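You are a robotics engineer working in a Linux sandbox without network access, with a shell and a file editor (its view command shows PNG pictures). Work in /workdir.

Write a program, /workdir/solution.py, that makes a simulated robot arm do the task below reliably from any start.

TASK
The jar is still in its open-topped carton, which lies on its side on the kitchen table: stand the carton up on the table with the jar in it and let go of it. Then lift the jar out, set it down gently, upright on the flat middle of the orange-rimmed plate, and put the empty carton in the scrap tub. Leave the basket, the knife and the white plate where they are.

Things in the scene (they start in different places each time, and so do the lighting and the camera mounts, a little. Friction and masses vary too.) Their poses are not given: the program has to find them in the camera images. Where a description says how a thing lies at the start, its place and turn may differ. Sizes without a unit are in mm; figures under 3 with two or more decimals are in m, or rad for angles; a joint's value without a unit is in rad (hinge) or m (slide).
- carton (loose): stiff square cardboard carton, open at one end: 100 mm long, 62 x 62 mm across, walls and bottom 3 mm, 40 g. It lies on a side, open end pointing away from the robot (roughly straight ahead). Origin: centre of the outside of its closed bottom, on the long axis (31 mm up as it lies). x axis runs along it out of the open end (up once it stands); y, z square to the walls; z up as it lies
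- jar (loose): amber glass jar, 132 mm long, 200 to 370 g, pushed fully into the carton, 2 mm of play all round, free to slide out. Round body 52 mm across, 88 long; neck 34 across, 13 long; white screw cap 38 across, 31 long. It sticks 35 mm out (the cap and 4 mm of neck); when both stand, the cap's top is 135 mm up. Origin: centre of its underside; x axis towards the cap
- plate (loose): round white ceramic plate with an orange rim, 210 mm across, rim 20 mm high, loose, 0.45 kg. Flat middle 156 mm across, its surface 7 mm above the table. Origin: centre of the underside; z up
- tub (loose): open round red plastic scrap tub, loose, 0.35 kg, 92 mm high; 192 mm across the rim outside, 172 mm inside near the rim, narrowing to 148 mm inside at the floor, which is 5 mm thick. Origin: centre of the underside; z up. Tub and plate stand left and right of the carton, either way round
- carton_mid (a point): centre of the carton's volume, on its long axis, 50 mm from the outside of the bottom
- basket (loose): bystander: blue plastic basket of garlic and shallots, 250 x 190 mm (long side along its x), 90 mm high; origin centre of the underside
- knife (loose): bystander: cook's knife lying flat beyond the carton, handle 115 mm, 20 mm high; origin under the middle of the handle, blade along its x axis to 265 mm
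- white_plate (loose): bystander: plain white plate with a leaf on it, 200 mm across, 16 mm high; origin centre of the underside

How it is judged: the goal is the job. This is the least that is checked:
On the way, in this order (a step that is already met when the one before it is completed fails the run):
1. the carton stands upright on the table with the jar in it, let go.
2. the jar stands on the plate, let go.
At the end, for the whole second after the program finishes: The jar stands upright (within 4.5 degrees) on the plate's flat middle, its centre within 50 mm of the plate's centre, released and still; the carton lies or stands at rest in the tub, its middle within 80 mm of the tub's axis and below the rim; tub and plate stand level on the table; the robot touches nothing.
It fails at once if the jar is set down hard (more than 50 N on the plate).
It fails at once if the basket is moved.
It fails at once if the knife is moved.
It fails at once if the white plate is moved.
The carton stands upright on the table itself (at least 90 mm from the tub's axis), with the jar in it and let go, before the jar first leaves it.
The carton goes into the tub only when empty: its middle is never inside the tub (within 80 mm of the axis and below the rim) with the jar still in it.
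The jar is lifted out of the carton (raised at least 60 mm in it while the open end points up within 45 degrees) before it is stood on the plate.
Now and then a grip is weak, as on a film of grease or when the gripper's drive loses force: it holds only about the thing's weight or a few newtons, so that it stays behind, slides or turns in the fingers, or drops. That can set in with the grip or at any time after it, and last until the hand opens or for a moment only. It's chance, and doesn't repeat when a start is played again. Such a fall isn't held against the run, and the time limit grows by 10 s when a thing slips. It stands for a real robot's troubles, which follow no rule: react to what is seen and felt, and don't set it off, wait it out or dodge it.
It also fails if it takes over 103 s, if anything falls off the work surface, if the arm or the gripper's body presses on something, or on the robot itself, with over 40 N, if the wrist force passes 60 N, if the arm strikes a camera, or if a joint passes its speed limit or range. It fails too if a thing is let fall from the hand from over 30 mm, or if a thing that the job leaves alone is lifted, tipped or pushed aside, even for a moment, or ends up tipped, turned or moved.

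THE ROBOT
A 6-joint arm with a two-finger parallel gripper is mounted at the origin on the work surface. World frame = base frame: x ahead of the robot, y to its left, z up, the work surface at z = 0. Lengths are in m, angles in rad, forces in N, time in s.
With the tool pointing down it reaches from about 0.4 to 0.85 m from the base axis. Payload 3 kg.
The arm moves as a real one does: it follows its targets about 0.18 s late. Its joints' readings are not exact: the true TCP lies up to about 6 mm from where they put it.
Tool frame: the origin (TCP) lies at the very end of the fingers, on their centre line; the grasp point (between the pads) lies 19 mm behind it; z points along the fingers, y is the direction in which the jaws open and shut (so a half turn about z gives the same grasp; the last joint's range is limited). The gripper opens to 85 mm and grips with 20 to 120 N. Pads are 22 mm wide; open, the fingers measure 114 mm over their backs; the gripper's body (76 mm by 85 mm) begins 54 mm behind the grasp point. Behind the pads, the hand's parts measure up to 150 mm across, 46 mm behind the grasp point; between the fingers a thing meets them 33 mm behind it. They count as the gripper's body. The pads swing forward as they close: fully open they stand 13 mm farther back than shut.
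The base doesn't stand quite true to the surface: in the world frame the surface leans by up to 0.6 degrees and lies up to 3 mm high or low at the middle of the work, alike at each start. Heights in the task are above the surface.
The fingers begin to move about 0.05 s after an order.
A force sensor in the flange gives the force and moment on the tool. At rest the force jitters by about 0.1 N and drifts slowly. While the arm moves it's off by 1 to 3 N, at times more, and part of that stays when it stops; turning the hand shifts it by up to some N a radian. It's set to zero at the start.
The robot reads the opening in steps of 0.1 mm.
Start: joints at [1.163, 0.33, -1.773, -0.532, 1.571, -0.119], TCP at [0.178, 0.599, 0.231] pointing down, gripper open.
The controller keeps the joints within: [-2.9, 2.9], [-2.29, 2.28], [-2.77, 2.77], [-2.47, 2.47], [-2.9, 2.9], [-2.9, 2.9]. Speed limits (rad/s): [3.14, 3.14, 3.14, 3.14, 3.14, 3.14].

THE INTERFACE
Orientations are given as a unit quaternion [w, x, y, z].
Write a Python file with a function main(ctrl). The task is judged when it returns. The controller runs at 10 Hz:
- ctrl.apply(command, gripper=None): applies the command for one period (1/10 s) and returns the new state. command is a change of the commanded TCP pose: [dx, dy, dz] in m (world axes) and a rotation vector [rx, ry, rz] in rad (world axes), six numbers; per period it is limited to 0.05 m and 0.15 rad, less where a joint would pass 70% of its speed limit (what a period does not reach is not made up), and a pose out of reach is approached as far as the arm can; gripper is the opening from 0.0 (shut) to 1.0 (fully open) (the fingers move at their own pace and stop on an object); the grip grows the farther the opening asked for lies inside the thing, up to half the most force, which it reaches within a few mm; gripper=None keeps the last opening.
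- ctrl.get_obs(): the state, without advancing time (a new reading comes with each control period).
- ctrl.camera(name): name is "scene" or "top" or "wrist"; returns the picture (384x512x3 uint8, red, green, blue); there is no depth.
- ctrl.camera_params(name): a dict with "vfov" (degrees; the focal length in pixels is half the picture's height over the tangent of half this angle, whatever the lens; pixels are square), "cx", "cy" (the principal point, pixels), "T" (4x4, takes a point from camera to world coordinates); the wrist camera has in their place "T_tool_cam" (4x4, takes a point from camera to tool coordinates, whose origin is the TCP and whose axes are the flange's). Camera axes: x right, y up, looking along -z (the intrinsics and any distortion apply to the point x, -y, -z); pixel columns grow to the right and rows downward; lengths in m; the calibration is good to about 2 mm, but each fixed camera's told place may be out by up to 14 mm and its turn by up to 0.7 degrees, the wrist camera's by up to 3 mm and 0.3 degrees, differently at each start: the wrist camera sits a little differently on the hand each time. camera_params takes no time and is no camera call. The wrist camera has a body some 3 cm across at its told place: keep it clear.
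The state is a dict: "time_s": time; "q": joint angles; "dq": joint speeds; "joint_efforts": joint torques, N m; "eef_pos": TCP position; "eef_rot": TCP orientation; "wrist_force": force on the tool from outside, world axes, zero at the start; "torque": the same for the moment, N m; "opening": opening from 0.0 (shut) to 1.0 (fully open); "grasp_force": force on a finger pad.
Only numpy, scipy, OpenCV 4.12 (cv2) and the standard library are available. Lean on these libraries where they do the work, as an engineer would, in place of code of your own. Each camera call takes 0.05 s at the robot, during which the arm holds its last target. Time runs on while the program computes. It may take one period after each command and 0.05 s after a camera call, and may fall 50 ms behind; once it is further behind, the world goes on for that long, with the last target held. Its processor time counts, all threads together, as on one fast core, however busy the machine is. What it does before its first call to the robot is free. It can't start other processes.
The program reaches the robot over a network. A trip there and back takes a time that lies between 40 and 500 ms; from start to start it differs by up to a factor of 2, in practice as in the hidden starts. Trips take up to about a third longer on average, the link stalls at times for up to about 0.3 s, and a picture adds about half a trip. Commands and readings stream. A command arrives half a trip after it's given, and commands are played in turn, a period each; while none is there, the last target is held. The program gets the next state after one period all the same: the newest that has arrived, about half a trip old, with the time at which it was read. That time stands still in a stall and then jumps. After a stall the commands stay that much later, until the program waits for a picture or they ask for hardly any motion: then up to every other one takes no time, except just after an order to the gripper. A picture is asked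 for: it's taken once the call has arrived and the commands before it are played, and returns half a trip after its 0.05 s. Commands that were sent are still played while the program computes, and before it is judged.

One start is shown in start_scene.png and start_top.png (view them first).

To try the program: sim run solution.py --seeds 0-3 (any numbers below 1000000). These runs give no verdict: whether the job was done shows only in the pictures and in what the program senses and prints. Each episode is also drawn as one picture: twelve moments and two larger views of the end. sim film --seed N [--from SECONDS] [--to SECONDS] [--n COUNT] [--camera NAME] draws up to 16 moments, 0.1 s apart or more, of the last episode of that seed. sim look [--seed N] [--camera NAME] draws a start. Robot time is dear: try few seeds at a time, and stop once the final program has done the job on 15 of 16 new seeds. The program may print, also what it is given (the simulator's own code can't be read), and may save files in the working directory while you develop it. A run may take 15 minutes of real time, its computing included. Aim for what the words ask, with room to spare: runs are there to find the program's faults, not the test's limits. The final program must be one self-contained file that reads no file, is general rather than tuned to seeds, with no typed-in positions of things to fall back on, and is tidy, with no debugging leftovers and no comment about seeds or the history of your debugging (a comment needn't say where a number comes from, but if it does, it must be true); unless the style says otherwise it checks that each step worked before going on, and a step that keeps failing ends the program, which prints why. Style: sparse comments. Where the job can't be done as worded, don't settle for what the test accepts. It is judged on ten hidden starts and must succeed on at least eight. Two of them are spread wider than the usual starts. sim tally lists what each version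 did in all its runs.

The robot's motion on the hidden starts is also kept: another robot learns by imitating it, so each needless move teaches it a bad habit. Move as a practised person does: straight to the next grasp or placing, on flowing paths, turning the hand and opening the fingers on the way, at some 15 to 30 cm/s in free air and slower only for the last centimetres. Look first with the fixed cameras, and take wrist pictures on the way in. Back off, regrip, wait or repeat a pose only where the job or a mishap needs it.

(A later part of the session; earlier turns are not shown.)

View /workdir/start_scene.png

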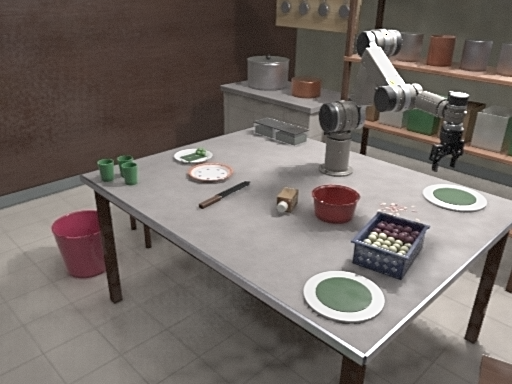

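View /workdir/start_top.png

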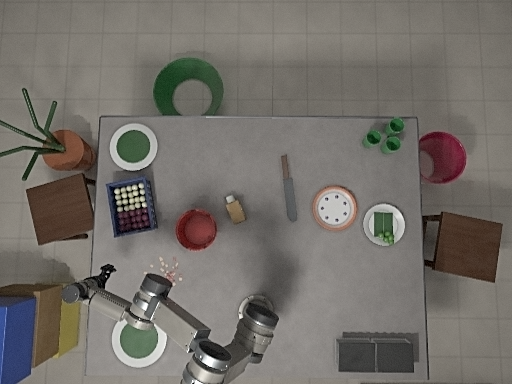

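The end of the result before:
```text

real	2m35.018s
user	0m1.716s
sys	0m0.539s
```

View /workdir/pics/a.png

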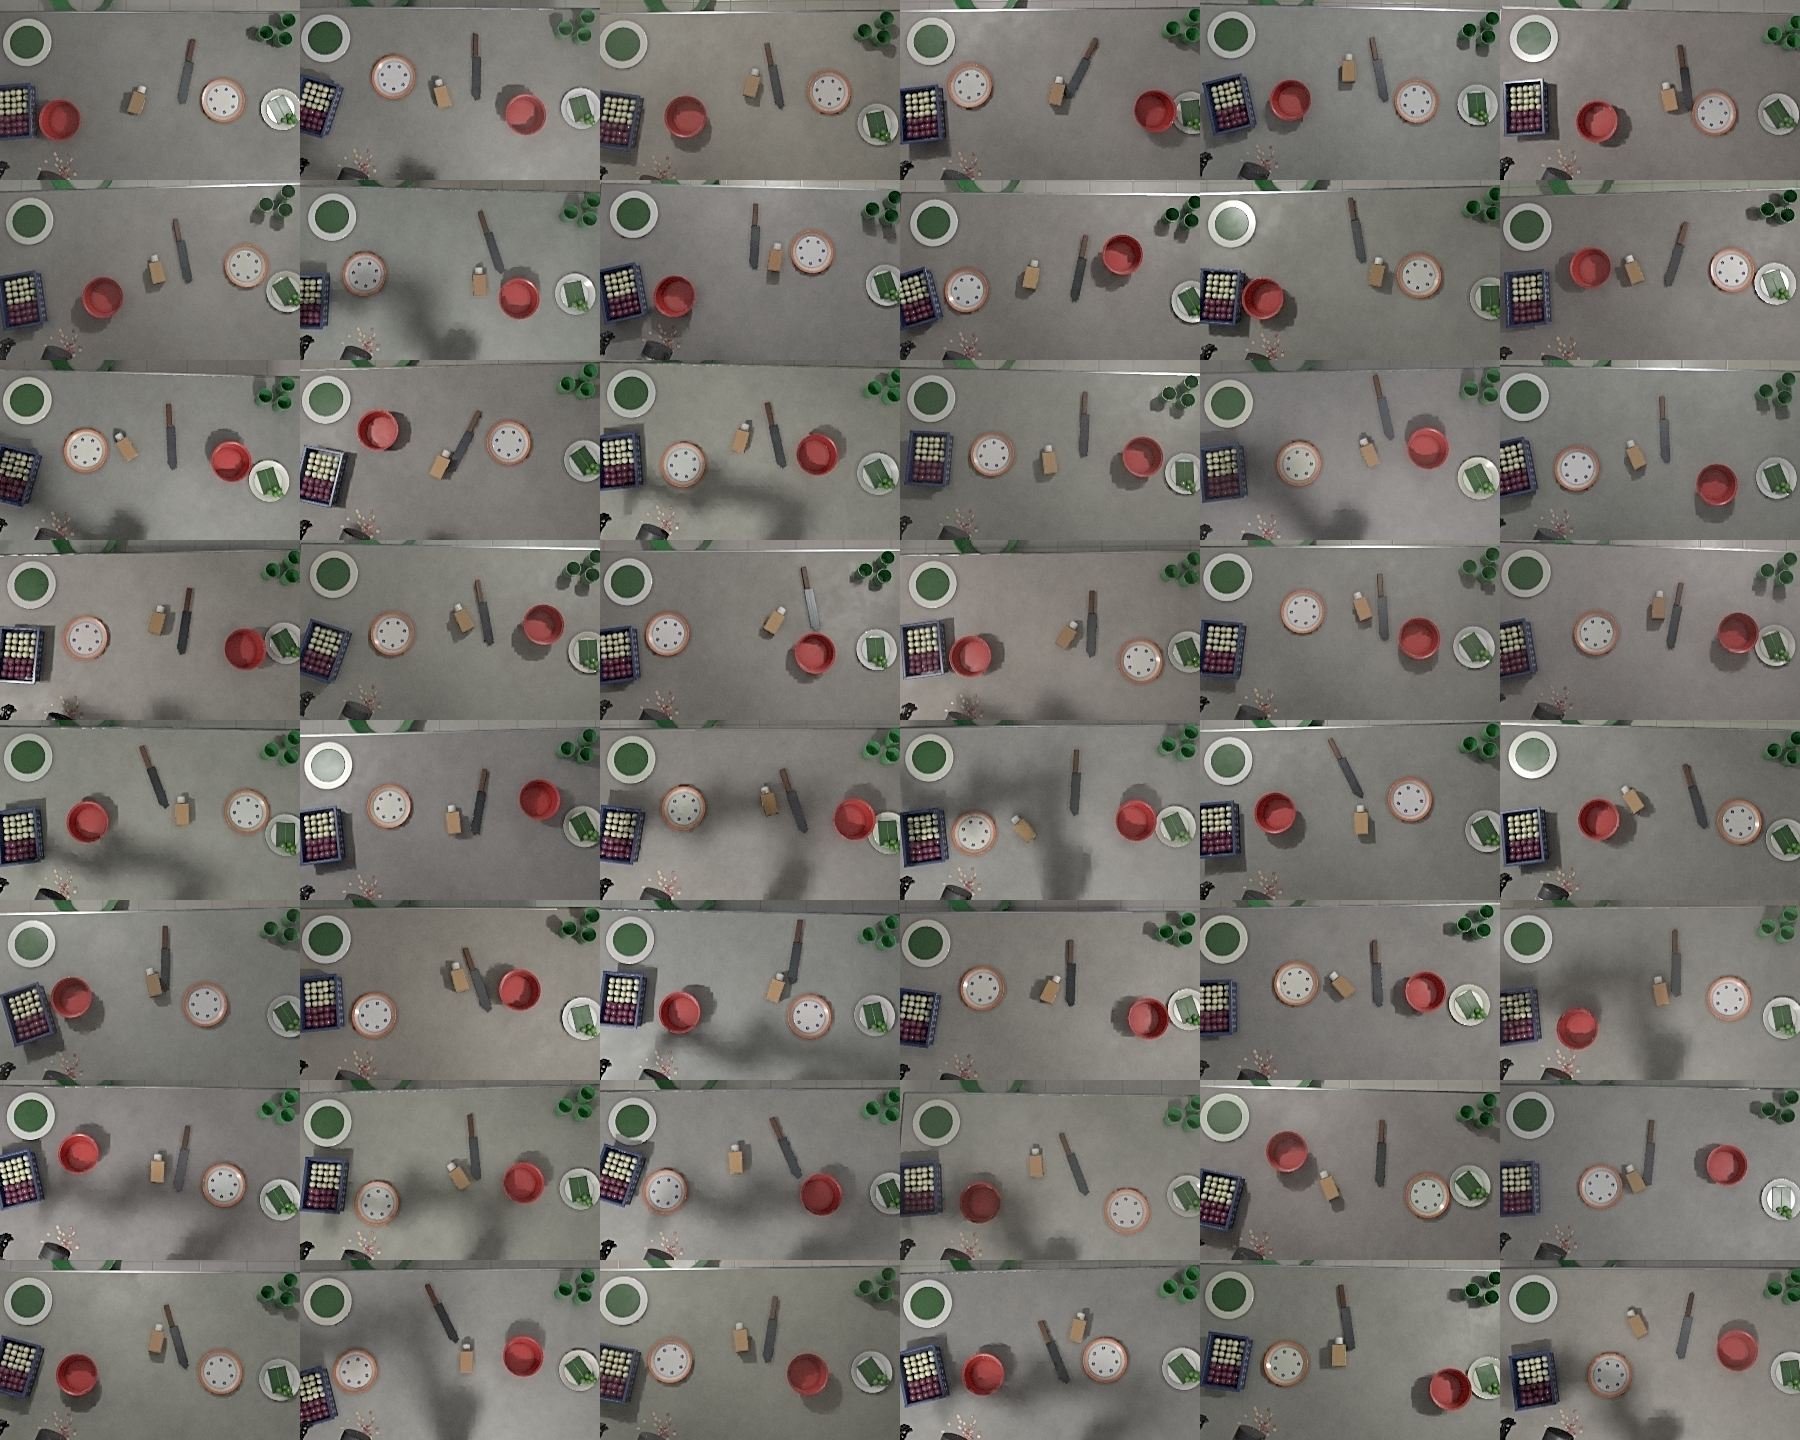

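```bash
cd /workdir; python3 - <<'E'
import cv2,numpy as np,pickle
rows=[]
for i in (22,39,45,60,35):
    im=cv2.imread(f'looks/top_{i}.png')
    t=np.median(im[130:300,150:350].reshape(-1,3),0); print(t)
    w=np.clip(im*(t.mean()/t),0,255).astype(np.uint8)[125:255,150:380]
    h=cv2.cvtColor(w,cv2.COLOR_BGR2HSV)
    H=((h[...,0].astype(int)+10)%180); H=cv2.applyColorMap(np.clip(H*8,0,255).astype(np.uint8),cv2.COLORMAP_JET); H[h[...,1]<40]=0
    rows.append(np.hstack([w,H,cv2.applyColorMap(h[...,1],cv2.COLORMAP_JET)]))
cv2.imwrite('pics/a.png',cv2.resize(np.vstack(rows),None,fx=2.4,fy=2.4,interpolation=cv2.INTER_NEAREST))
d=pickle.load(open('data/explore.pkl','rb'))
for k,pts in ((7,[(235,230),(235,150),(185,135),(235,80),(235,60),(100,100)]),(2,[(230,65),(131,165)]),(8,[(230,150),(200,280),(340,170),(95,170)])):
    im=d['pics'][k]['im'];h=cv2.cvtColor(im,cv2.COLOR_RGB2HSV)
    print([(im[v,u].tolist(),h[v,u].tolist()) for u,v in pts])
E
```

View /workdir/pics/a.png

```text
[111. 115. 120.]
[111. 117. 121.]
[117. 122. 127.]
[120. 124. 126.]
[122. 124. 128.]
[([170, 135, 106], [14, 96, 170]), ([62, 39, 29], [9, 136, 62]), ([46, 27, 15], [12, 172, 46]), ([93, 91, 86], [21, 19, 93]), ([102, 99, 94], [19, 20, 102]), ([144, 140, 133], [19, 19, 144])]
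[([166, 96, 67], [9, 152, 166]), ([164, 96, 70], [8, 146, 164])]
[([218, 104, 103], [0, 135, 218]), ([125, 31, 30], [0, 194, 125]), ([223, 114, 112], [1, 127, 223]), ([157, 71, 70], [0, 141, 157])]
```

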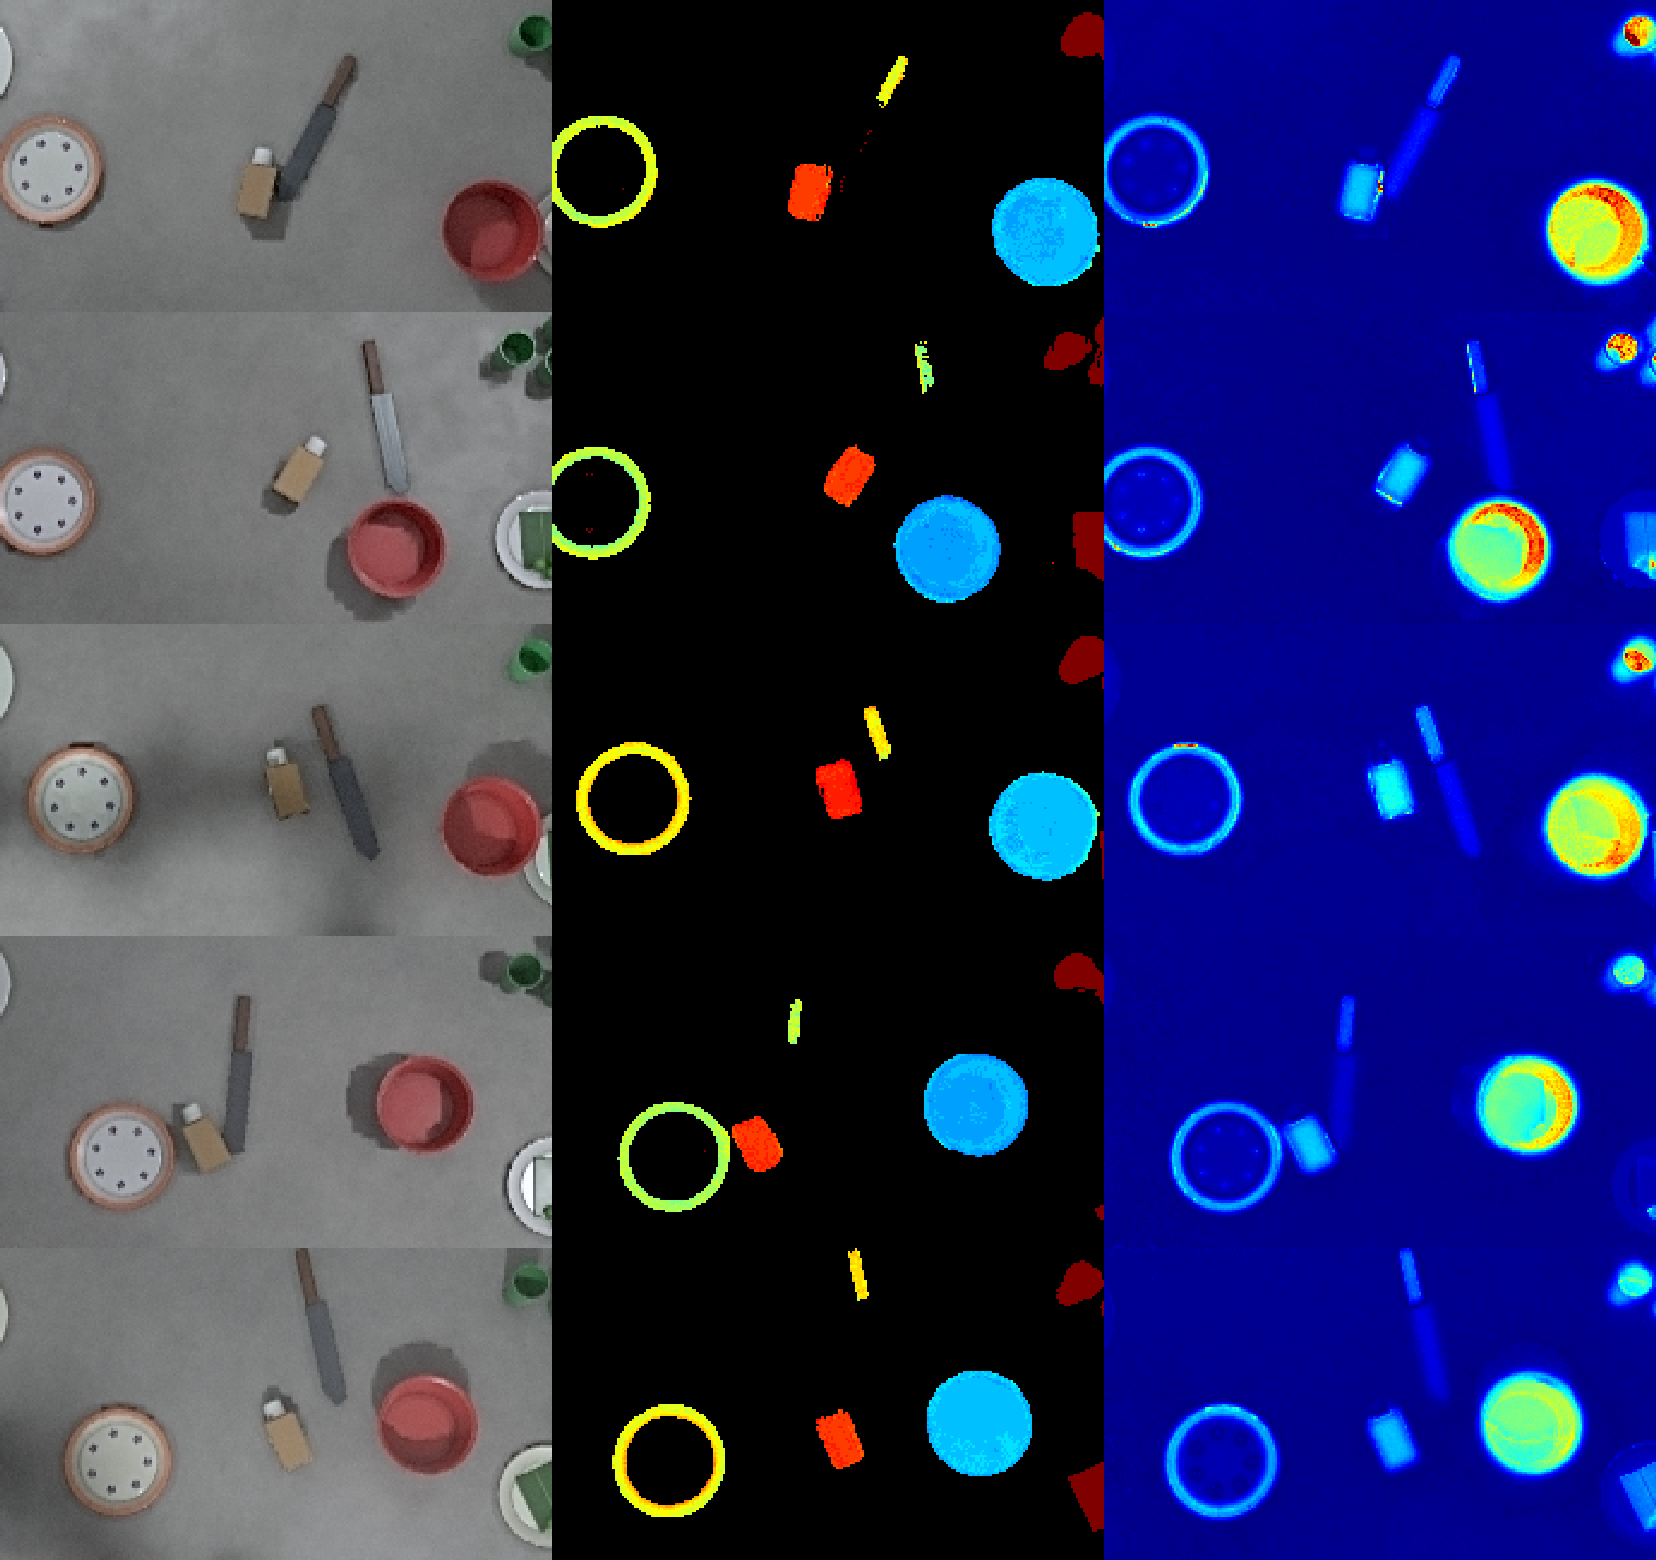

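```bash
cd /workdir; cat > dev/p1_base.py <<'E'
"""Stand the carton up, move its jar to the plate and put the carton in the tub.

Poses are 4x4 matrices. The carton's and the jar's x axis runs from the bottom to the cap.
"""
import itertools
from collections import namedtuple

import cv2
import numpy as np
from scipy.optimize import least_squares
from scipy.spatial.transform import Rotation

PERIOD = 0.1
JAW_SPAN = 0.085
PAD_BACK = 0.019
CARTON_LEN, CARTON_WIDTH, CARTON_WALL = 0.100, 0.062, 0.003
JAR_LEN, JAR_BODY, JAR_WIDTH, CAP_LEN, CAP_WIDTH = 0.132, 0.088, 0.052, 0.031, 0.038
PLATE_RADIUS, PLATE_FLAT, PLATE_RIM, PLATE_FLOOR = 0.105, 0.078, 0.020, 0.007
TUB_RADIUS, TUB_RIM, TUB_FLOOR = 0.096, 0.092, 0.005

SHOULDER_Z, SIDE_OFFSET = 0.2755, 0.0742
UPPER_ARM, FOREARM, WRIST_LINK, HAND_LEN = 0.3619, 0.3148, 0.232, 0.2269
JOINT_RANGE = np.array([2.9, 2.28, 2.77, 2.47, 2.9, 2.9])

FAST, NEAR, CREEP = 0.28, 0.12, 0.010
TURN_RATE, JOINT_RATE = 1.1, 1.5


class Failure(Exception):
    """The job cannot go on."""


class Mishap(Exception):
    """A step went wrong and may be tried again."""


# ---------------------------------------------------------------- geometry

def pose(xyz=(0, 0, 0), yaw=0.0, pitch=0.0):
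    cy, sy, cp, sp = np.cos(yaw), np.sin(yaw), np.cos(pitch), np.sin(pitch)
    return np.array([[cy * cp, -sy, cy * sp, xyz[0]],
                     [sy * cp, cy, sy * sp, xyz[1]],
                     [-sp, 0, cp, xyz[2]],
                     [0, 0, 0, 1.0]])


def hand_pose(xyz, yaw, tilt=0.0):
    """Fingers down, camera towards `yaw`; a positive tilt leans the wrist that way too."""
    return pose(xyz, yaw, tilt) @ np.diag([1.0, -1, -1, 1])


def shifted(T, offset):
    return pose(offset) @ T


def raised(T, height):
    return shifted(T, (0, 0, height))


def transform(T, points):
    return np.asarray(points) @ T[:3, :3].T + T[:3, 3]


def heading(T):
    """Yaw of a pose made by `pose`, whatever its pitch."""
    return np.arctan2(-T[0, 1], T[1, 1])


def distance(a, b):
    return np.hypot(a[0] - b[0], a[1] - b[1])


def joints_for(poses):
    """Inverse kinematics, elbow up; a pose out of reach gives a straight elbow."""
    poses = np.asarray(poses).reshape(-1, 4, 4)
    wrist = poses[:, :3, 3] - HAND_LEN * poses[:, :3, 2]
    span = np.maximum(np.hypot(wrist[:, 0], wrist[:, 1]), SIDE_OFFSET)
    q1 = np.arctan2(wrist[:, 1], wrist[:, 0]) - np.arcsin(SIDE_OFFSET / span)
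    local = Rotation.from_euler("z", -q1[:, None]).as_matrix() @ poses[:, :3, :3]
    pitch = np.arctan2(-local[:, 0, 2], -local[:, 2, 2]) + np.pi / 2
    q5 = np.pi / 2 + np.arcsin(np.clip(local[:, 1, 2], -1, 1))
    q6 = np.arctan2(-local[:, 1, 0], -local[:, 1, 1])
    out = np.sqrt(span ** 2 - SIDE_OFFSET ** 2) - WRIST_LINK * np.sin(pitch)
    up = wrist[:, 2] - WRIST_LINK * np.cos(pitch) - SHOULDER_Z
    cosine = (out ** 2 + up ** 2 - UPPER_ARM ** 2 - FOREARM ** 2) / (2 * UPPER_ARM * FOREARM)
    bend = np.arccos(np.clip(cosine, -1, 1))
    q2 = np.arctan2(out, up) - np.arctan2(FOREARM * np.sin(bend), UPPER_ARM + FOREARM * np.cos(bend))
    return np.column_stack([q1, q2, -bend, pitch - q2 - bend, q5, q6])


def hand_rotation(q):
    angles = np.column_stack([q[:, 1] - q[:, 2] + q[:, 3] + np.pi / 2, np.pi / 2 - q[:, 4], q[:, 5] + np.pi])
    return Rotation.from_euler("z", q[:, :1]) * Rotation.from_euler("YXZ", angles)


def joint_margin(q):
    """Angle left to the nearest joint limit or to a nearly straight elbow."""
    return np.minimum((JOINT_RANGE - np.abs(q)).min(axis=1), -q[:, 2] - 0.35)


# Balls (x, y, z, radius) that cover the open hand, its camera and the last joint.
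HAND_BALLS = np.array([(0, side * y, z, r) for side in (1, -1)
                       for y, z, r in ((0.049, -0.022, 0.012), (0.060, -0.066, 0.018))]
                      + [(0, 0, -0.105, 0.048), (0, 0, -0.16, 0.045), (0, 0, -HAND_LEN, 0.055),
                         (0.067, 0.021, -0.142, 0.02)])
WRIST_HOUSING = 0.07


def gap(centres, radii, obstacles):
    """Gap from each ball to the nearest obstacle, an upright cylinder (x, y, radius, height)."""
    aside = np.linalg.norm(centres[..., None, :2] - obstacles[:, :2], axis=-1) - obstacles[:, 2]
    above = centres[..., None, 2] - obstacles[:, 3]
    outside = np.hypot(np.maximum(aside, 0), np.maximum(above, 0))
    return (outside + np.minimum(np.maximum(aside, above), 0)).min(axis=-1) - radii


def clearance(poses, q, obstacles):
    """Gap from hand and wrist to the table and the obstacles, for each pose."""
    poses = np.asarray(poses).reshape(-1, 4, 4)
    balls = np.einsum("nij,bj->nbi", poses[:, :3, :3], HAND_BALLS[:, :3]) + poses[:, None, :3, 3]
    pitch = q[:, 1] - q[:, 2] + q[:, 3]
    link = np.column_stack([np.cos(q[:, 0]) * np.sin(pitch), np.sin(q[:, 0]) * np.sin(pitch), np.cos(pitch)])
    housing = poses[:, :3, 3] - HAND_LEN * poses[:, :3, 2] - WRIST_LINK * link
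    balls = np.concatenate([balls, housing[:, None]], axis=1)
    radii = np.append(HAND_BALLS[:, 3], WRIST_HOUSING)
    return np.minimum(gap(balls, radii, obstacles), balls[..., 2] - radii).min(axis=1)


E
cat > dev/p2_vision.py <<'E'
# ---------------------------------------------------------------- vision

def ring(radius, z, count=32):
    angle = np.linspace(0, 2 * np.pi, count, endpoint=False)
    return np.column_stack([radius * np.cos(angle), radius * np.sin(angle), np.full(count, z)])


def barrel(width, start, end):
    return np.vstack([ring(width / 2, start, 16), ring(width / 2, end, 16)])[:, [2, 0, 1]]


CARTON = np.array(list(itertools.product((0, CARTON_LEN), *[(-CARTON_WIDTH / 2, CARTON_WIDTH / 2)] * 2)))
JAR = barrel(JAR_WIDTH, 0, JAR_BODY)
CAP = barrel(CAP_WIDTH, JAR_LEN - CAP_LEN, JAR_LEN)
PLATE = ring(PLATE_RADIUS, PLATE_RIM - 0.001)
TUB = np.vstack([ring(TUB_RADIUS, TUB_RIM - 0.002), ring(0.078, 0)])

RED, ORANGE, TAN, WARM = (-14, 8), (8, 25), (23, 48), (8, 48)
Blob = namedtuple("Blob", "mask centre area")
Fit = namedtuple("Fit", "pose support")


class View:
    """A white-balanced picture with the pose of its camera."""

    def __init__(self, image, params, T):
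        self.T, self.inverse = T, np.linalg.inv(T)
        self.focal = image.shape[0] / 2 / np.tan(np.radians(params["vfov"]) / 2)
        self.principal = np.array([params["cx"], params["cy"]])
        sample = image[::6, ::6].reshape(-1, 3).astype(np.float32)
        plain = (np.ptp(sample, axis=1) < 0.2 * sample.max(axis=1)) & (sample.max(axis=1) > 50)
        grey = np.median(sample[plain], axis=0) if plain.sum() > 50 else np.full(3, 120, np.float32)
        rgb = cv2.GaussianBlur(image, (3, 3), 0).astype(np.float32) * (120 / grey)
        hue, self.saturation, self.value = cv2.split(cv2.cvtColor(rgb, cv2.COLOR_RGB2HSV))
        self.hue = np.where(hue > 180, hue - 360, hue)
        self.warmth = rgb[..., 0] - rgb[..., 2]

    def project(self, points):
        local = transform(self.inverse, points)
        return self.principal + self.focal * local[..., :2] * (1, -1) / np.maximum(-local[..., 2:], 1e-3)

    def locate(self, pixels, z):
        """Where the pixels' rays meet the height z."""
        flat = (np.asarray(pixels, float) - self.principal) / self.focal * (1, -1)
        rays = np.concatenate([flat, -np.ones_like(flat[..., :1])], axis=-1) @ self.T[:3, :3].T
        return self.T[:3, 3] + rays * (z - self.T[2, 3]) / np.minimum(rays[..., 2:], -1e-3)

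    def scale(self, point):
        """Pixels per metre at a point."""
        return self.focal / max(-transform(self.inverse, point)[2], 1e-3)

    def sample(self, channel, pixels):
        u, v = np.atleast_2d(pixels[..., 0]), np.atleast_2d(pixels[..., 1])
        return cv2.remap(channel, u.astype(np.float32), v.astype(np.float32), cv2.INTER_LINEAR,
                         borderMode=cv2.BORDER_CONSTANT, borderValue=np.nan).reshape(pixels.shape[:-1])

    def silhouette(self, points):
        mask = np.zeros(self.hue.shape, np.uint8)
        outline = cv2.convexHull(np.clip(self.project(points), -2000, 2000).astype(np.float32))
        return cv2.fillConvexPoly(mask, np.round(outline * 16).astype(np.int32), 1, shift=4).view(bool)

    def coloured(self, hues, saturation=0.2):
        return (self.hue > hues[0]) & (self.hue < hues[1]) & (self.saturation > saturation) & (self.warmth > 10)

    def blobs(self, mask, z, least_area):
        """Patches of a mask with their centre and area (m^2), taken to lie at height z."""
        count, labels, stats, centres = cv2.connectedComponentsWithStats(mask.astype(np.uint8))
        centres = self.locate(np.nan_to_num(centres), z)
        large = [i for i in range(1, count) if stats[i, cv2.CC_STAT_AREA] >= 20 and on_table(centres[i])]
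        areas = [(i, stats[i, cv2.CC_STAT_AREA] / self.scale(centres[i]) ** 2) for i in large]
        return [Blob(labels == i, centres[i], area) for i, area in areas if area > least_area]

    def edges(self, points, reach):
        """Along a convex shape's outline, the nearby places where warm colour ends."""
        pixels = self.project(points)
        first = cv2.convexHull(pixels.astype(np.float32), returnPoints=False)[:, 0]
        second = np.roll(first, -1)
        run = np.append(0, np.cumsum(np.linalg.norm(pixels[second] - pixels[first], axis=1)))
        along = (np.arange(96) + 0.5) / 96 * run[-1]
        side = np.searchsorted(run, along) - 1
        first, second = first[side], second[side]
        tangent = (pixels[second] - pixels[first]) / np.diff(run)[side, None]
        base = pixels[first] + tangent * (along - run[side])[:, None]
        normal = tangent[:, ::-1] * (1, -1)
        steps = np.arange(-reach - 2, reach + 2.1, 0.5)
        probes = base[:, None] + steps[:, None] * normal[:, None]
        warmth = self.sample(self.warmth, probes)
        seen = np.isfinite(warmth).all(axis=1)
        warmth = np.nan_to_num(warmth)
        fall = warmth[:, :-4] - warmth[:, 4:]
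        score = fall[:, 2:-2] - 0.7 * np.maximum(warmth[:, 8:], 0)
        rows = np.arange(len(base))
        window = np.clip(score.argmax(axis=1)[:, None] + np.arange(-1, 6), 0, fall.shape[1] - 1)
        peak = fall[rows[:, None], window]
        weight = np.maximum(peak - 0.75 * peak.max(axis=1, keepdims=True), 1e-6)
        offset = (steps[2:-2][window] * weight).sum(axis=1) / weight.sum(axis=1)
        found = seen & (peak.max(axis=1) > 5) & (score.max(axis=1) > 0)
        return first[found], second[found], (base + offset[:, None] * normal)[found]

    def fit(self, shape, place, spread, reaches=(8, 4, 3)):
        """Match a shape's outline to the picture. `place` maps offsets, of about `spread`, to a pose."""
        spread = np.array(spread)
        x = np.zeros(len(spread))
        for reach in reaches:
            first, second, found = self.edges(transform(place(x * spread), shape), reach)
            if len(found) < 10:
                return Fit(place(x * spread), 0.0)

            def misfit(x):
                pixels = self.project(transform(place(x * spread), shape))
                side, off = pixels[second] - pixels[first], found - pixels[first]
                across = (side[:, 1] * off[:, 0] - side[:, 0] * off[:, 1]) / (np.hypot(*side.T) + 1e-9)
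                return np.append(np.arcsinh(across / (0.15 * reach)) * 0.15 * reach, 1.5 * x)

            result = least_squares(misfit, x, loss="cauchy", f_scale=0.4 * reach, ftol=1e-3, max_nfev=8)
            x = result.x
        return Fit(place(x * spread), np.sum(np.abs(result.fun[:len(found)]) < 1.0) / 96)

    def fit_resting(self, shape, T, height_spread, reaches=(8, 4, 3)):
        """Refine the place, turn and height of a thing that rests on the table."""
        middle = transform(T, shape.mean(axis=0))
        local = shifted(T, -middle)
        return self.fit(shape, lambda d: pose(middle + d[:3], d[3]) @ local,
                        (0.03, 0.03, height_spread, 0.4), reaches)

    def match(self, blob, shape, attitudes):
        """The attitude, moved onto a blob, whose silhouette covers it best, and the overlap."""
        moments = cv2.moments(blob.mask.view(np.uint8), True)
        centroid = np.array([moments["m10"], moments["m01"]]) / moments["m00"]
        hull = cv2.convexHull(cv2.findNonZero(blob.mask.view(np.uint8))).astype(np.float32)
        best = Fit(None, -1.0)
        for T in attitudes:
            middle = transform(T, shape.mean(axis=0))
            T = shifted(T, self.locate(centroid, middle[2]) - middle)
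            outline = cv2.convexHull(self.project(transform(T, shape)).astype(np.float32))
            shared = cv2.intersectConvexConvex(hull, outline)[0]
            overlap = shared / (cv2.contourArea(hull) + cv2.contourArea(outline) - shared)
            if overlap > best.support:
                best = Fit(T, overlap)
        return best


def on_table(point):
    return 0.2 < point[0] < 1.0 and abs(point[1]) < 0.7


def lying(width):
    return [pose((0, 0, width / 2), yaw) for yaw in np.radians(np.arange(-90, 90, 15))]


STANDING = [pose(yaw=yaw, pitch=-np.pi / 2) for yaw in np.radians(np.arange(-45, 45, 15))]


def stands(T):
    return abs(T[2, 0]) > 0.7


def find_round(view, shape, hues, least_area):
    fits = []
    for blob in view.blobs(view.coloured(hues, 0.15), shape[0, 2], least_area):
        guess = view.match(blob, shape, [pose()])
        if guess.support > 0.5:
            fits.append(view.fit_resting(shape, guess.pose, 1e-4))
    best = max(fits, key=lambda fit: fit.support, default=Fit(None, 0))
    return best.pose[:3, 3] if best.support > 0.4 else None


def find_carton(view, height_spread=1e-4):
    """The carton's pose, without regard to which end is open."""
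    guesses = [view.match(blob, CARTON, lying(CARTON_WIDTH) + STANDING)
               for blob in view.blobs(view.coloured(TAN), CARTON_WIDTH, 0.0015)]
    fits = [view.fit_resting(CARTON, guess.pose, height_spread) for guess in guesses if guess.support > 0.5]
    best = max(fits, key=lambda fit: fit.support, default=Fit(None, 0))
    return best.pose if best.support > 0.4 else None


def cap_end_first(view, T, length):
    """A lying thing's pose, turned if need be so that its x axis points to the white cap."""
    def whiteness(T):
        patch = view.value[view.silhouette(transform(T, CAP)) & (view.saturation < 0.2)]
        return np.percentile(patch, 85) if patch.size else 0

    return max((T, T @ pose((length, 0, 0), np.pi)), key=whiteness)


def find_knife(view):
    """Points along the knife: a brown handle in line with a bluish blade."""
    along = np.linspace(-0.05, 0.25, 16)
    best, best_score = None, 2.0
    for blob in view.blobs(view.coloured(ORANGE, 0.12), 0.02, 0.0008):
        if blob.area > 0.007:
            continue
        angle = np.radians(np.arange(0, 360, 1.5))
        axes = np.column_stack([np.cos(angle), np.sin(angle), 0 * angle])
        lines = blob.centre * (1, 1, 0.5) + along[:, None] * axes[:, None]
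        warmth = np.nan_to_num(view.sample(view.warmth, view.project(lines)))
        scores = np.minimum(np.clip(-warmth[:, along > 0.08], -10, 15).mean(axis=1),
                            np.clip(warmth[:, along < 0.045], 0, 25).mean(axis=1))
        if scores.max() > best_score:
            best, best_score = lines[scores.argmax()], scores.max()
    return best


E
cat > dev/tv.py <<'E'
import pickle,time,glob
exec(open('dev/p1_base.py').read()+open('dev/p2_vision.py').read())
np.set_printoptions(precision=4,suppress=True,linewidth=160)
def draw(im,v,pts,c=(0,255,0),s=1):
    h=cv2.convexHull(((v.project(pts)+.5)*s-.5).astype(np.float32)); cv2.polylines(im,[np.round(h*16).astype(np.int32)],True,c,1,cv2.LINE_AA,4)
def Tof(o):
    T=np.eye(4);T[:3,:3]=Rotation.from_quat(o['eef_rot'],scalar_first=True).as_matrix();T[:3,3]=o['eef_pos'];return T
d=pickle.load(open('data/explore.pkl','rb'))
L=d['log'];Q=np.array([l['q'] for l in L]);TT=[Tof(l) for l in L]
print('ik',abs(joints_for(TT)-Q).max(),abs(hand_rotation(Q).as_matrix()-np.array(TT)[:,:3,:3]).max())
par=d['pics'][0]['par'];out=[]
for k,p in enumerate(d['pics'][:9]):
    if k in(1,6):continue
    t=time.process_time()
    v=View(p['im'],p['par'],p['par']['T'] if 'T' in p['par'] else Tof(p['b'])@p['par']['T_tool_cam'])
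    im=cv2.resize(p['im'],None,fx=2,fy=2)
    c=find_carton(v,.006 if k else 1e-4)
    if c is not None:
        c=cap_end_first(v,c,.1);print(k,'carton',c[:3,3],heading(c),v.fit_resting(CARTON,c,.02).pose[:3,3],v.fit_resting(CARTON,c,.02).support);draw(im,v,transform(c,CARTON),s=2)
    for n,sh,h in(('plate',PLATE,ORANGE),('tub',TUB,RED)):
        c=find_round(v,sh,h,.003)
        if c is not None:
            f=v.fit_resting(sh,pose(c),.01);print(k,n,c,f.pose[:3,3],f.support);draw(im,v,transform(f.pose,sh),s=2)
    print(time.process_time()-t);out.append(im[:600,200:800])
cv2.imwrite('pics/a.png',np.vstack([np.hstack(out[1:4]),np.hstack(out[4:7])])[:,:,::-1])
out=[]
for i in range(3,67):
    im=cv2.imread(f'looks/top_{i}.png')[:,:,::-1].copy();t=time.process_time();v=View(im,par,par['T'])
    c=find_carton(v);pl=find_round(v,PLATE,ORANGE,.003);tb=find_round(v,TUB,RED,.01);kn=find_knife(v)
    if c is None or pl is None or tb is None or kn is None: print(i,'MISSING',c is None,pl is None,tb is None,kn is None)
    else:
        c=cap_end_first(v,c,.1);m=transform(c,[.05,0,0]);print(i,m,round(np.degrees(heading(c))),stands(c),pl[:2],tb[:2],round(distance(m,tb),3),round(time.process_time()-t,3))
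        draw(im,v,transform(c,CARTON));draw(im,v,PLATE+pl);draw(im,v,TUB+tb);draw(im,v,kn,(255,255,0))
    out.append(im[115:275,130:370])
cv2.imwrite('pics/b.png',np.vstack([np.hstack(out[i:i+8]) for i in range(0,64,8)])[:,:,::-1])
E
OMP_NUM_THREADS=1 python3 dev/tv.py
```

View /workdir/pics/a.png

View /workdir/pics/b.png

```text
ik 0.00020030459945830081 2.975267059633635e-13
0 carton [ 0.4442 -0.109   0.031 ] -0.3965529363527612 [ 0.4422 -0.1059  0.0779] 1.0
0 plate [0.5359 0.3092 0.    ] [0.5355 0.3085 0.0035] 1.0
0 tub [ 0.4813 -0.3759  0.    ] [ 0.4813 -0.3755  0.002 ] 1.0
0.110372574
2 plate [0.5309 0.3065 0.    ] [0.53   0.3065 0.0093] 1.0
0.043057294000000024
3 plate [0.5261 0.3106 0.    ] [0.5257 0.31   0.0099] 1.0
0.04255158299999995
4 carton [ 0.4397 -0.1156  0.0349] -0.3874150211092513 [ 0.4397 -0.1156  0.0349] 0.8645833333333334
0.042956086999999976
5 carton [ 0.4404 -0.11    0.0356] -0.3747012691422482 [ 0.4404 -0.11    0.0357] 0.875
0.041248896000000035
7 carton [ 0.4397 -0.11    0.035 ] -0.37438755437391685 [ 0.4397 -0.1101  0.0351] 0.8541666666666666
0.04257878999999998
8 tub [ 0.4797 -0.3765  0.    ] [ 0.4804 -0.3775  0.0053] 0.9583333333333334
0.04469942299999996
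3 [ 0.5845 -0.1224  0.031 ] 1 False [ 0.4499 -0.2947] [0.4641 0.3883] 0.525 0.051
4 [0.5813 0.068  0.031 ] -6 False [0.5264 0.3353] [ 0.4378 -0.2591] 0.357 0.051
5 [ 0.5935 -0.0983  0.031 ] -21 False [0.5524 0.2829] [ 0.4774 -0.4223] 0.344 0.047
6 MISSING False True False False
7 [ 0.5641 -0.0643  0.031 ] -28 False [ 0.423  -0.2871] [0.4319 0.4214] 0.503 0.054
8 [ 0.5776 -0.0435  0.031 ] 20 False [ 0.4478 -0.3468] [0.5693 0.4573] 0.501 0.049
9 [0.5095 0.0083 0.031 ] 15 False [ 0.5445 -0.442 ] [0.4449 0.4282] 0.425 0.048
10 [0.51   0.0268 0.031 ] -6 False [ 0.444  -0.4134] [0.508 0.32 ] 0.293 0.055
11 [ 0.4617 -0.1794  0.031 ] -8 False [ 0.4081 -0.4878] [0.4695 0.2409] 0.42 0.053
12 [0.5222 0.1031 0.031 ] -22 False [ 0.4825 -0.3994] [0.3978 0.431 ] 0.351 0.051
13 [0.5424 0.0651 0.05  ] -2 True [0.4855 0.2436] [ 0.4929 -0.4727] 0.54 0.057
14 [0.6221 0.1095 0.031 ] 37 False [ 0.4026 -0.2563] [0.6525 0.3085] 0.201 0.054
15 [ 0.4781 -0.0694  0.031 ] -52 False [ 0.4973 -0.3703] [0.6071 0.2229] 0.32 0.051
16 [ 0.572  -0.1498  0.031 ] 9 False [ 0.3946 -0.2755] [0.5491 0.2744] 0.425 0.052
17 [ 0.6764 -0.0522  0.05  ] -18 True [ 0.5503 -0.3499] [0.4812 0.3685] 0.464 0.054
18 [0.493  0.0784 0.031 ] -15 False [0.6348 0.2816] [ 0.5844 -0.4373] 0.524 0.05
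19 [0.4962 0.0733 0.031 ] -18 False [ 0.5049 -0.3403] [0.4205 0.4224] 0.357 0.048
20 [0.5266 0.0459 0.031 ] 15 False [0.6267 0.2843] [ 0.4358 -0.3371] 0.394 0.057
21 [0.5752 0.001  0.031 ] -16 False [ 0.5448 -0.3722] [0.4348 0.3047] 0.335 0.059
22 [ 0.5365 -0.0235  0.031 ] -14 False [0.5851 0.3973] [ 0.4504 -0.473 ] 0.458 0.061
23 [0.6479 0.0153 0.031 ] -1 False [ 0.501  -0.3085] [0.5105 0.2823] 0.3 0.042
24 [ 0.5086 -0.0834  0.031 ] 10 False [ 0.4446 -0.297 ] [0.4122 0.2513] 0.348 0.043
25 [ 0.5457 -0.0241  0.031 ] 13 False [ 0.5736 -0.4559] [0.4304 0.2247] 0.274 0.042
26 [ 0.4845 -0.1309  0.031 ] 2 False [0.5454 0.4239] [ 0.4187 -0.306 ] 0.187 0.042
27 [ 0.6012 -0.1114  0.031 ] -10 False [ 0.6439 -0.2932] [0.437  0.3551] 0.495 0.043
28 [0.5229 0.1018 0.031 ] -11 False [0.4662 0.4126] [ 0.6199 -0.3286] 0.441 0.041
29 [ 0.5308 -0.1166  0.031 ] -11 False [ 0.5275 -0.3239] [0.4278 0.4099] 0.537 0.046
30 [0.5462 0.0844 0.031 ] 21 False [ 0.5547 -0.3868] [0.5672 0.2831] 0.2 0.048
31 [0.5644 0.1206 0.031 ] 31 False [0.5618 0.3207] [ 0.4947 -0.3657] 0.491 0.043
32 [0.4779 0.0578 0.031 ] -27 False [ 0.5914 -0.276 ] [0.6502 0.3425] 0.333 0.047
33 [0.6028 0.053  0.031 ] -17 False [0.4936 0.3328] [ 0.5275 -0.3001] 0.361 0.05
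34 MISSING False False False True
35 [ 0.5316 -0.0863  0.031 ] 22 False [0.497 0.257] [ 0.5544 -0.3516] 0.266 0.044
36 [0.5242 0.0753 0.031 ] 24 False [0.4759 0.3626] [ 0.3914 -0.2952] 0.394 0.043
37 [ 0.5904 -0.0245  0.031 ] -14 False [0.5253 0.3204] [ 0.4588 -0.4269] 0.423 0.042
38 [ 0.6022 -0.0577  0.031 ] 25 False [0.5461 0.2888] [ 0.5726 -0.4251] 0.369 0.043
39 [ 0.5905 -0.1058  0.031 ] -33 False [0.5458 0.4091] [ 0.443  -0.2879] 0.234 0.044
40 [ 0.5216 -0.0664  0.031 ] -33 False [ 0.4049 -0.4218] [0.437  0.3755] 0.45 0.041
41 MISSING False False False True
42 [ 0.6616 -0.0338  0.031 ] -3 False [0.5493 0.2705] [ 0.5338 -0.3983] 0.386 0.044
43 [ 0.5359 -0.1435  0.031 ] 0 False [ 0.5452 -0.4581] [0.5018 0.2963] 0.441 0.047
44 [ 0.4961 -0.0073  0.031 ] 5 False [0.5811 0.3042] [ 0.5963 -0.4071] 0.412 0.043
45 [ 0.5854 -0.0842  0.031 ] 15 False [0.5741 0.3316] [ 0.5033 -0.4724] 0.397 0.055
46 [0.4615 0.1293 0.031 ] 41 False [0.4537 0.376 ] [ 0.4988 -0.3866] 0.517 0.049
47 [ 0.4946 -0.0436  0.031 ] 1 False [ 0.6071 -0.2823] [0.5442 0.3542] 0.401 0.058
48 [0.6   0.087 0.031] 33 False [ 0.4964 -0.4211] [0.5124 0.2437] 0.179 0.057
49 [ 0.5801 -0.0085  0.031 ] 13 False [ 0.4866 -0.2548] [0.524  0.3717] 0.384 0.054
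50 [ 0.6049 -0.0361  0.031 ] 16 False [0.443  0.3762] [ 0.5492 -0.3128] 0.282 0.056
51 [ 0.5548 -0.1107  0.031 ] -20 False [ 0.4289 -0.2749] [0.4544 0.3317] 0.454 0.05
52 [0.5486 0.0101 0.031 ] -25 False [0.5721 0.3386] [ 0.4163 -0.4406] 0.47 0.049
53 [0.573  0.0418 0.031 ] 42 False [0.5943 0.272 ] [ 0.541  -0.3393] 0.382 0.051
54 [ 0.5384 -0.0428  0.031 ] 12 False [ 0.513  -0.3712] [0.3794 0.3401] 0.415 0.05
55 [ 0.5489 -0.0268  0.031 ] -3 False [ 0.4827 -0.3448] [0.6333 0.3401] 0.376 0.052
56 [ 0.5178 -0.0369  0.031 ] 34 False [0.4058 0.3607] [ 0.4895 -0.3295] 0.294 0.052
57 [0.5954 0.0763 0.031 ] 2 False [0.4619 0.4186] [ 0.4362 -0.3159] 0.423 0.049
58 [0.5786 0.0761 0.031 ] 3 False [ 0.3583 -0.3552] [0.4096 0.3285] 0.304 0.051
59 [0.4718 0.1069 0.031 ] 23 False [ 0.4306 -0.361 ] [0.643  0.3006] 0.259 0.053
60 [0.5038 0.0767 0.031 ] 25 False [0.4824 0.2479] [ 0.5711 -0.348 ] 0.43 0.052
61 [ 0.5972 -0.0218  0.031 ] -11 False [ 0.4497 -0.3277] [0.4442 0.3442] 0.397 0.053
62 [ 0.5022 -0.0677  0.031 ] -1 False [0.4637 0.4663] [ 0.5193 -0.3281] 0.261 0.048
63 [0.6031 0.0504 0.031 ] 5 False [0.5126 0.3952] [ 0.4383 -0.2545] 0.347 0.051
64 [ 0.6514 -0.1238  0.031 ] -14 False [ 0.5075 -0.2546] [0.446  0.3159] 0.485 0.053
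65 [0.5337 0.0642 0.031 ] 1 False [0.4982 0.3196] [ 0.3675 -0.447 ] 0.538 0.06
66 [0.6727 0.0681 0.031 ] 26 False [0.4417 0.2043] [ 0.5452 -0.3941] 0.48 0.055
```

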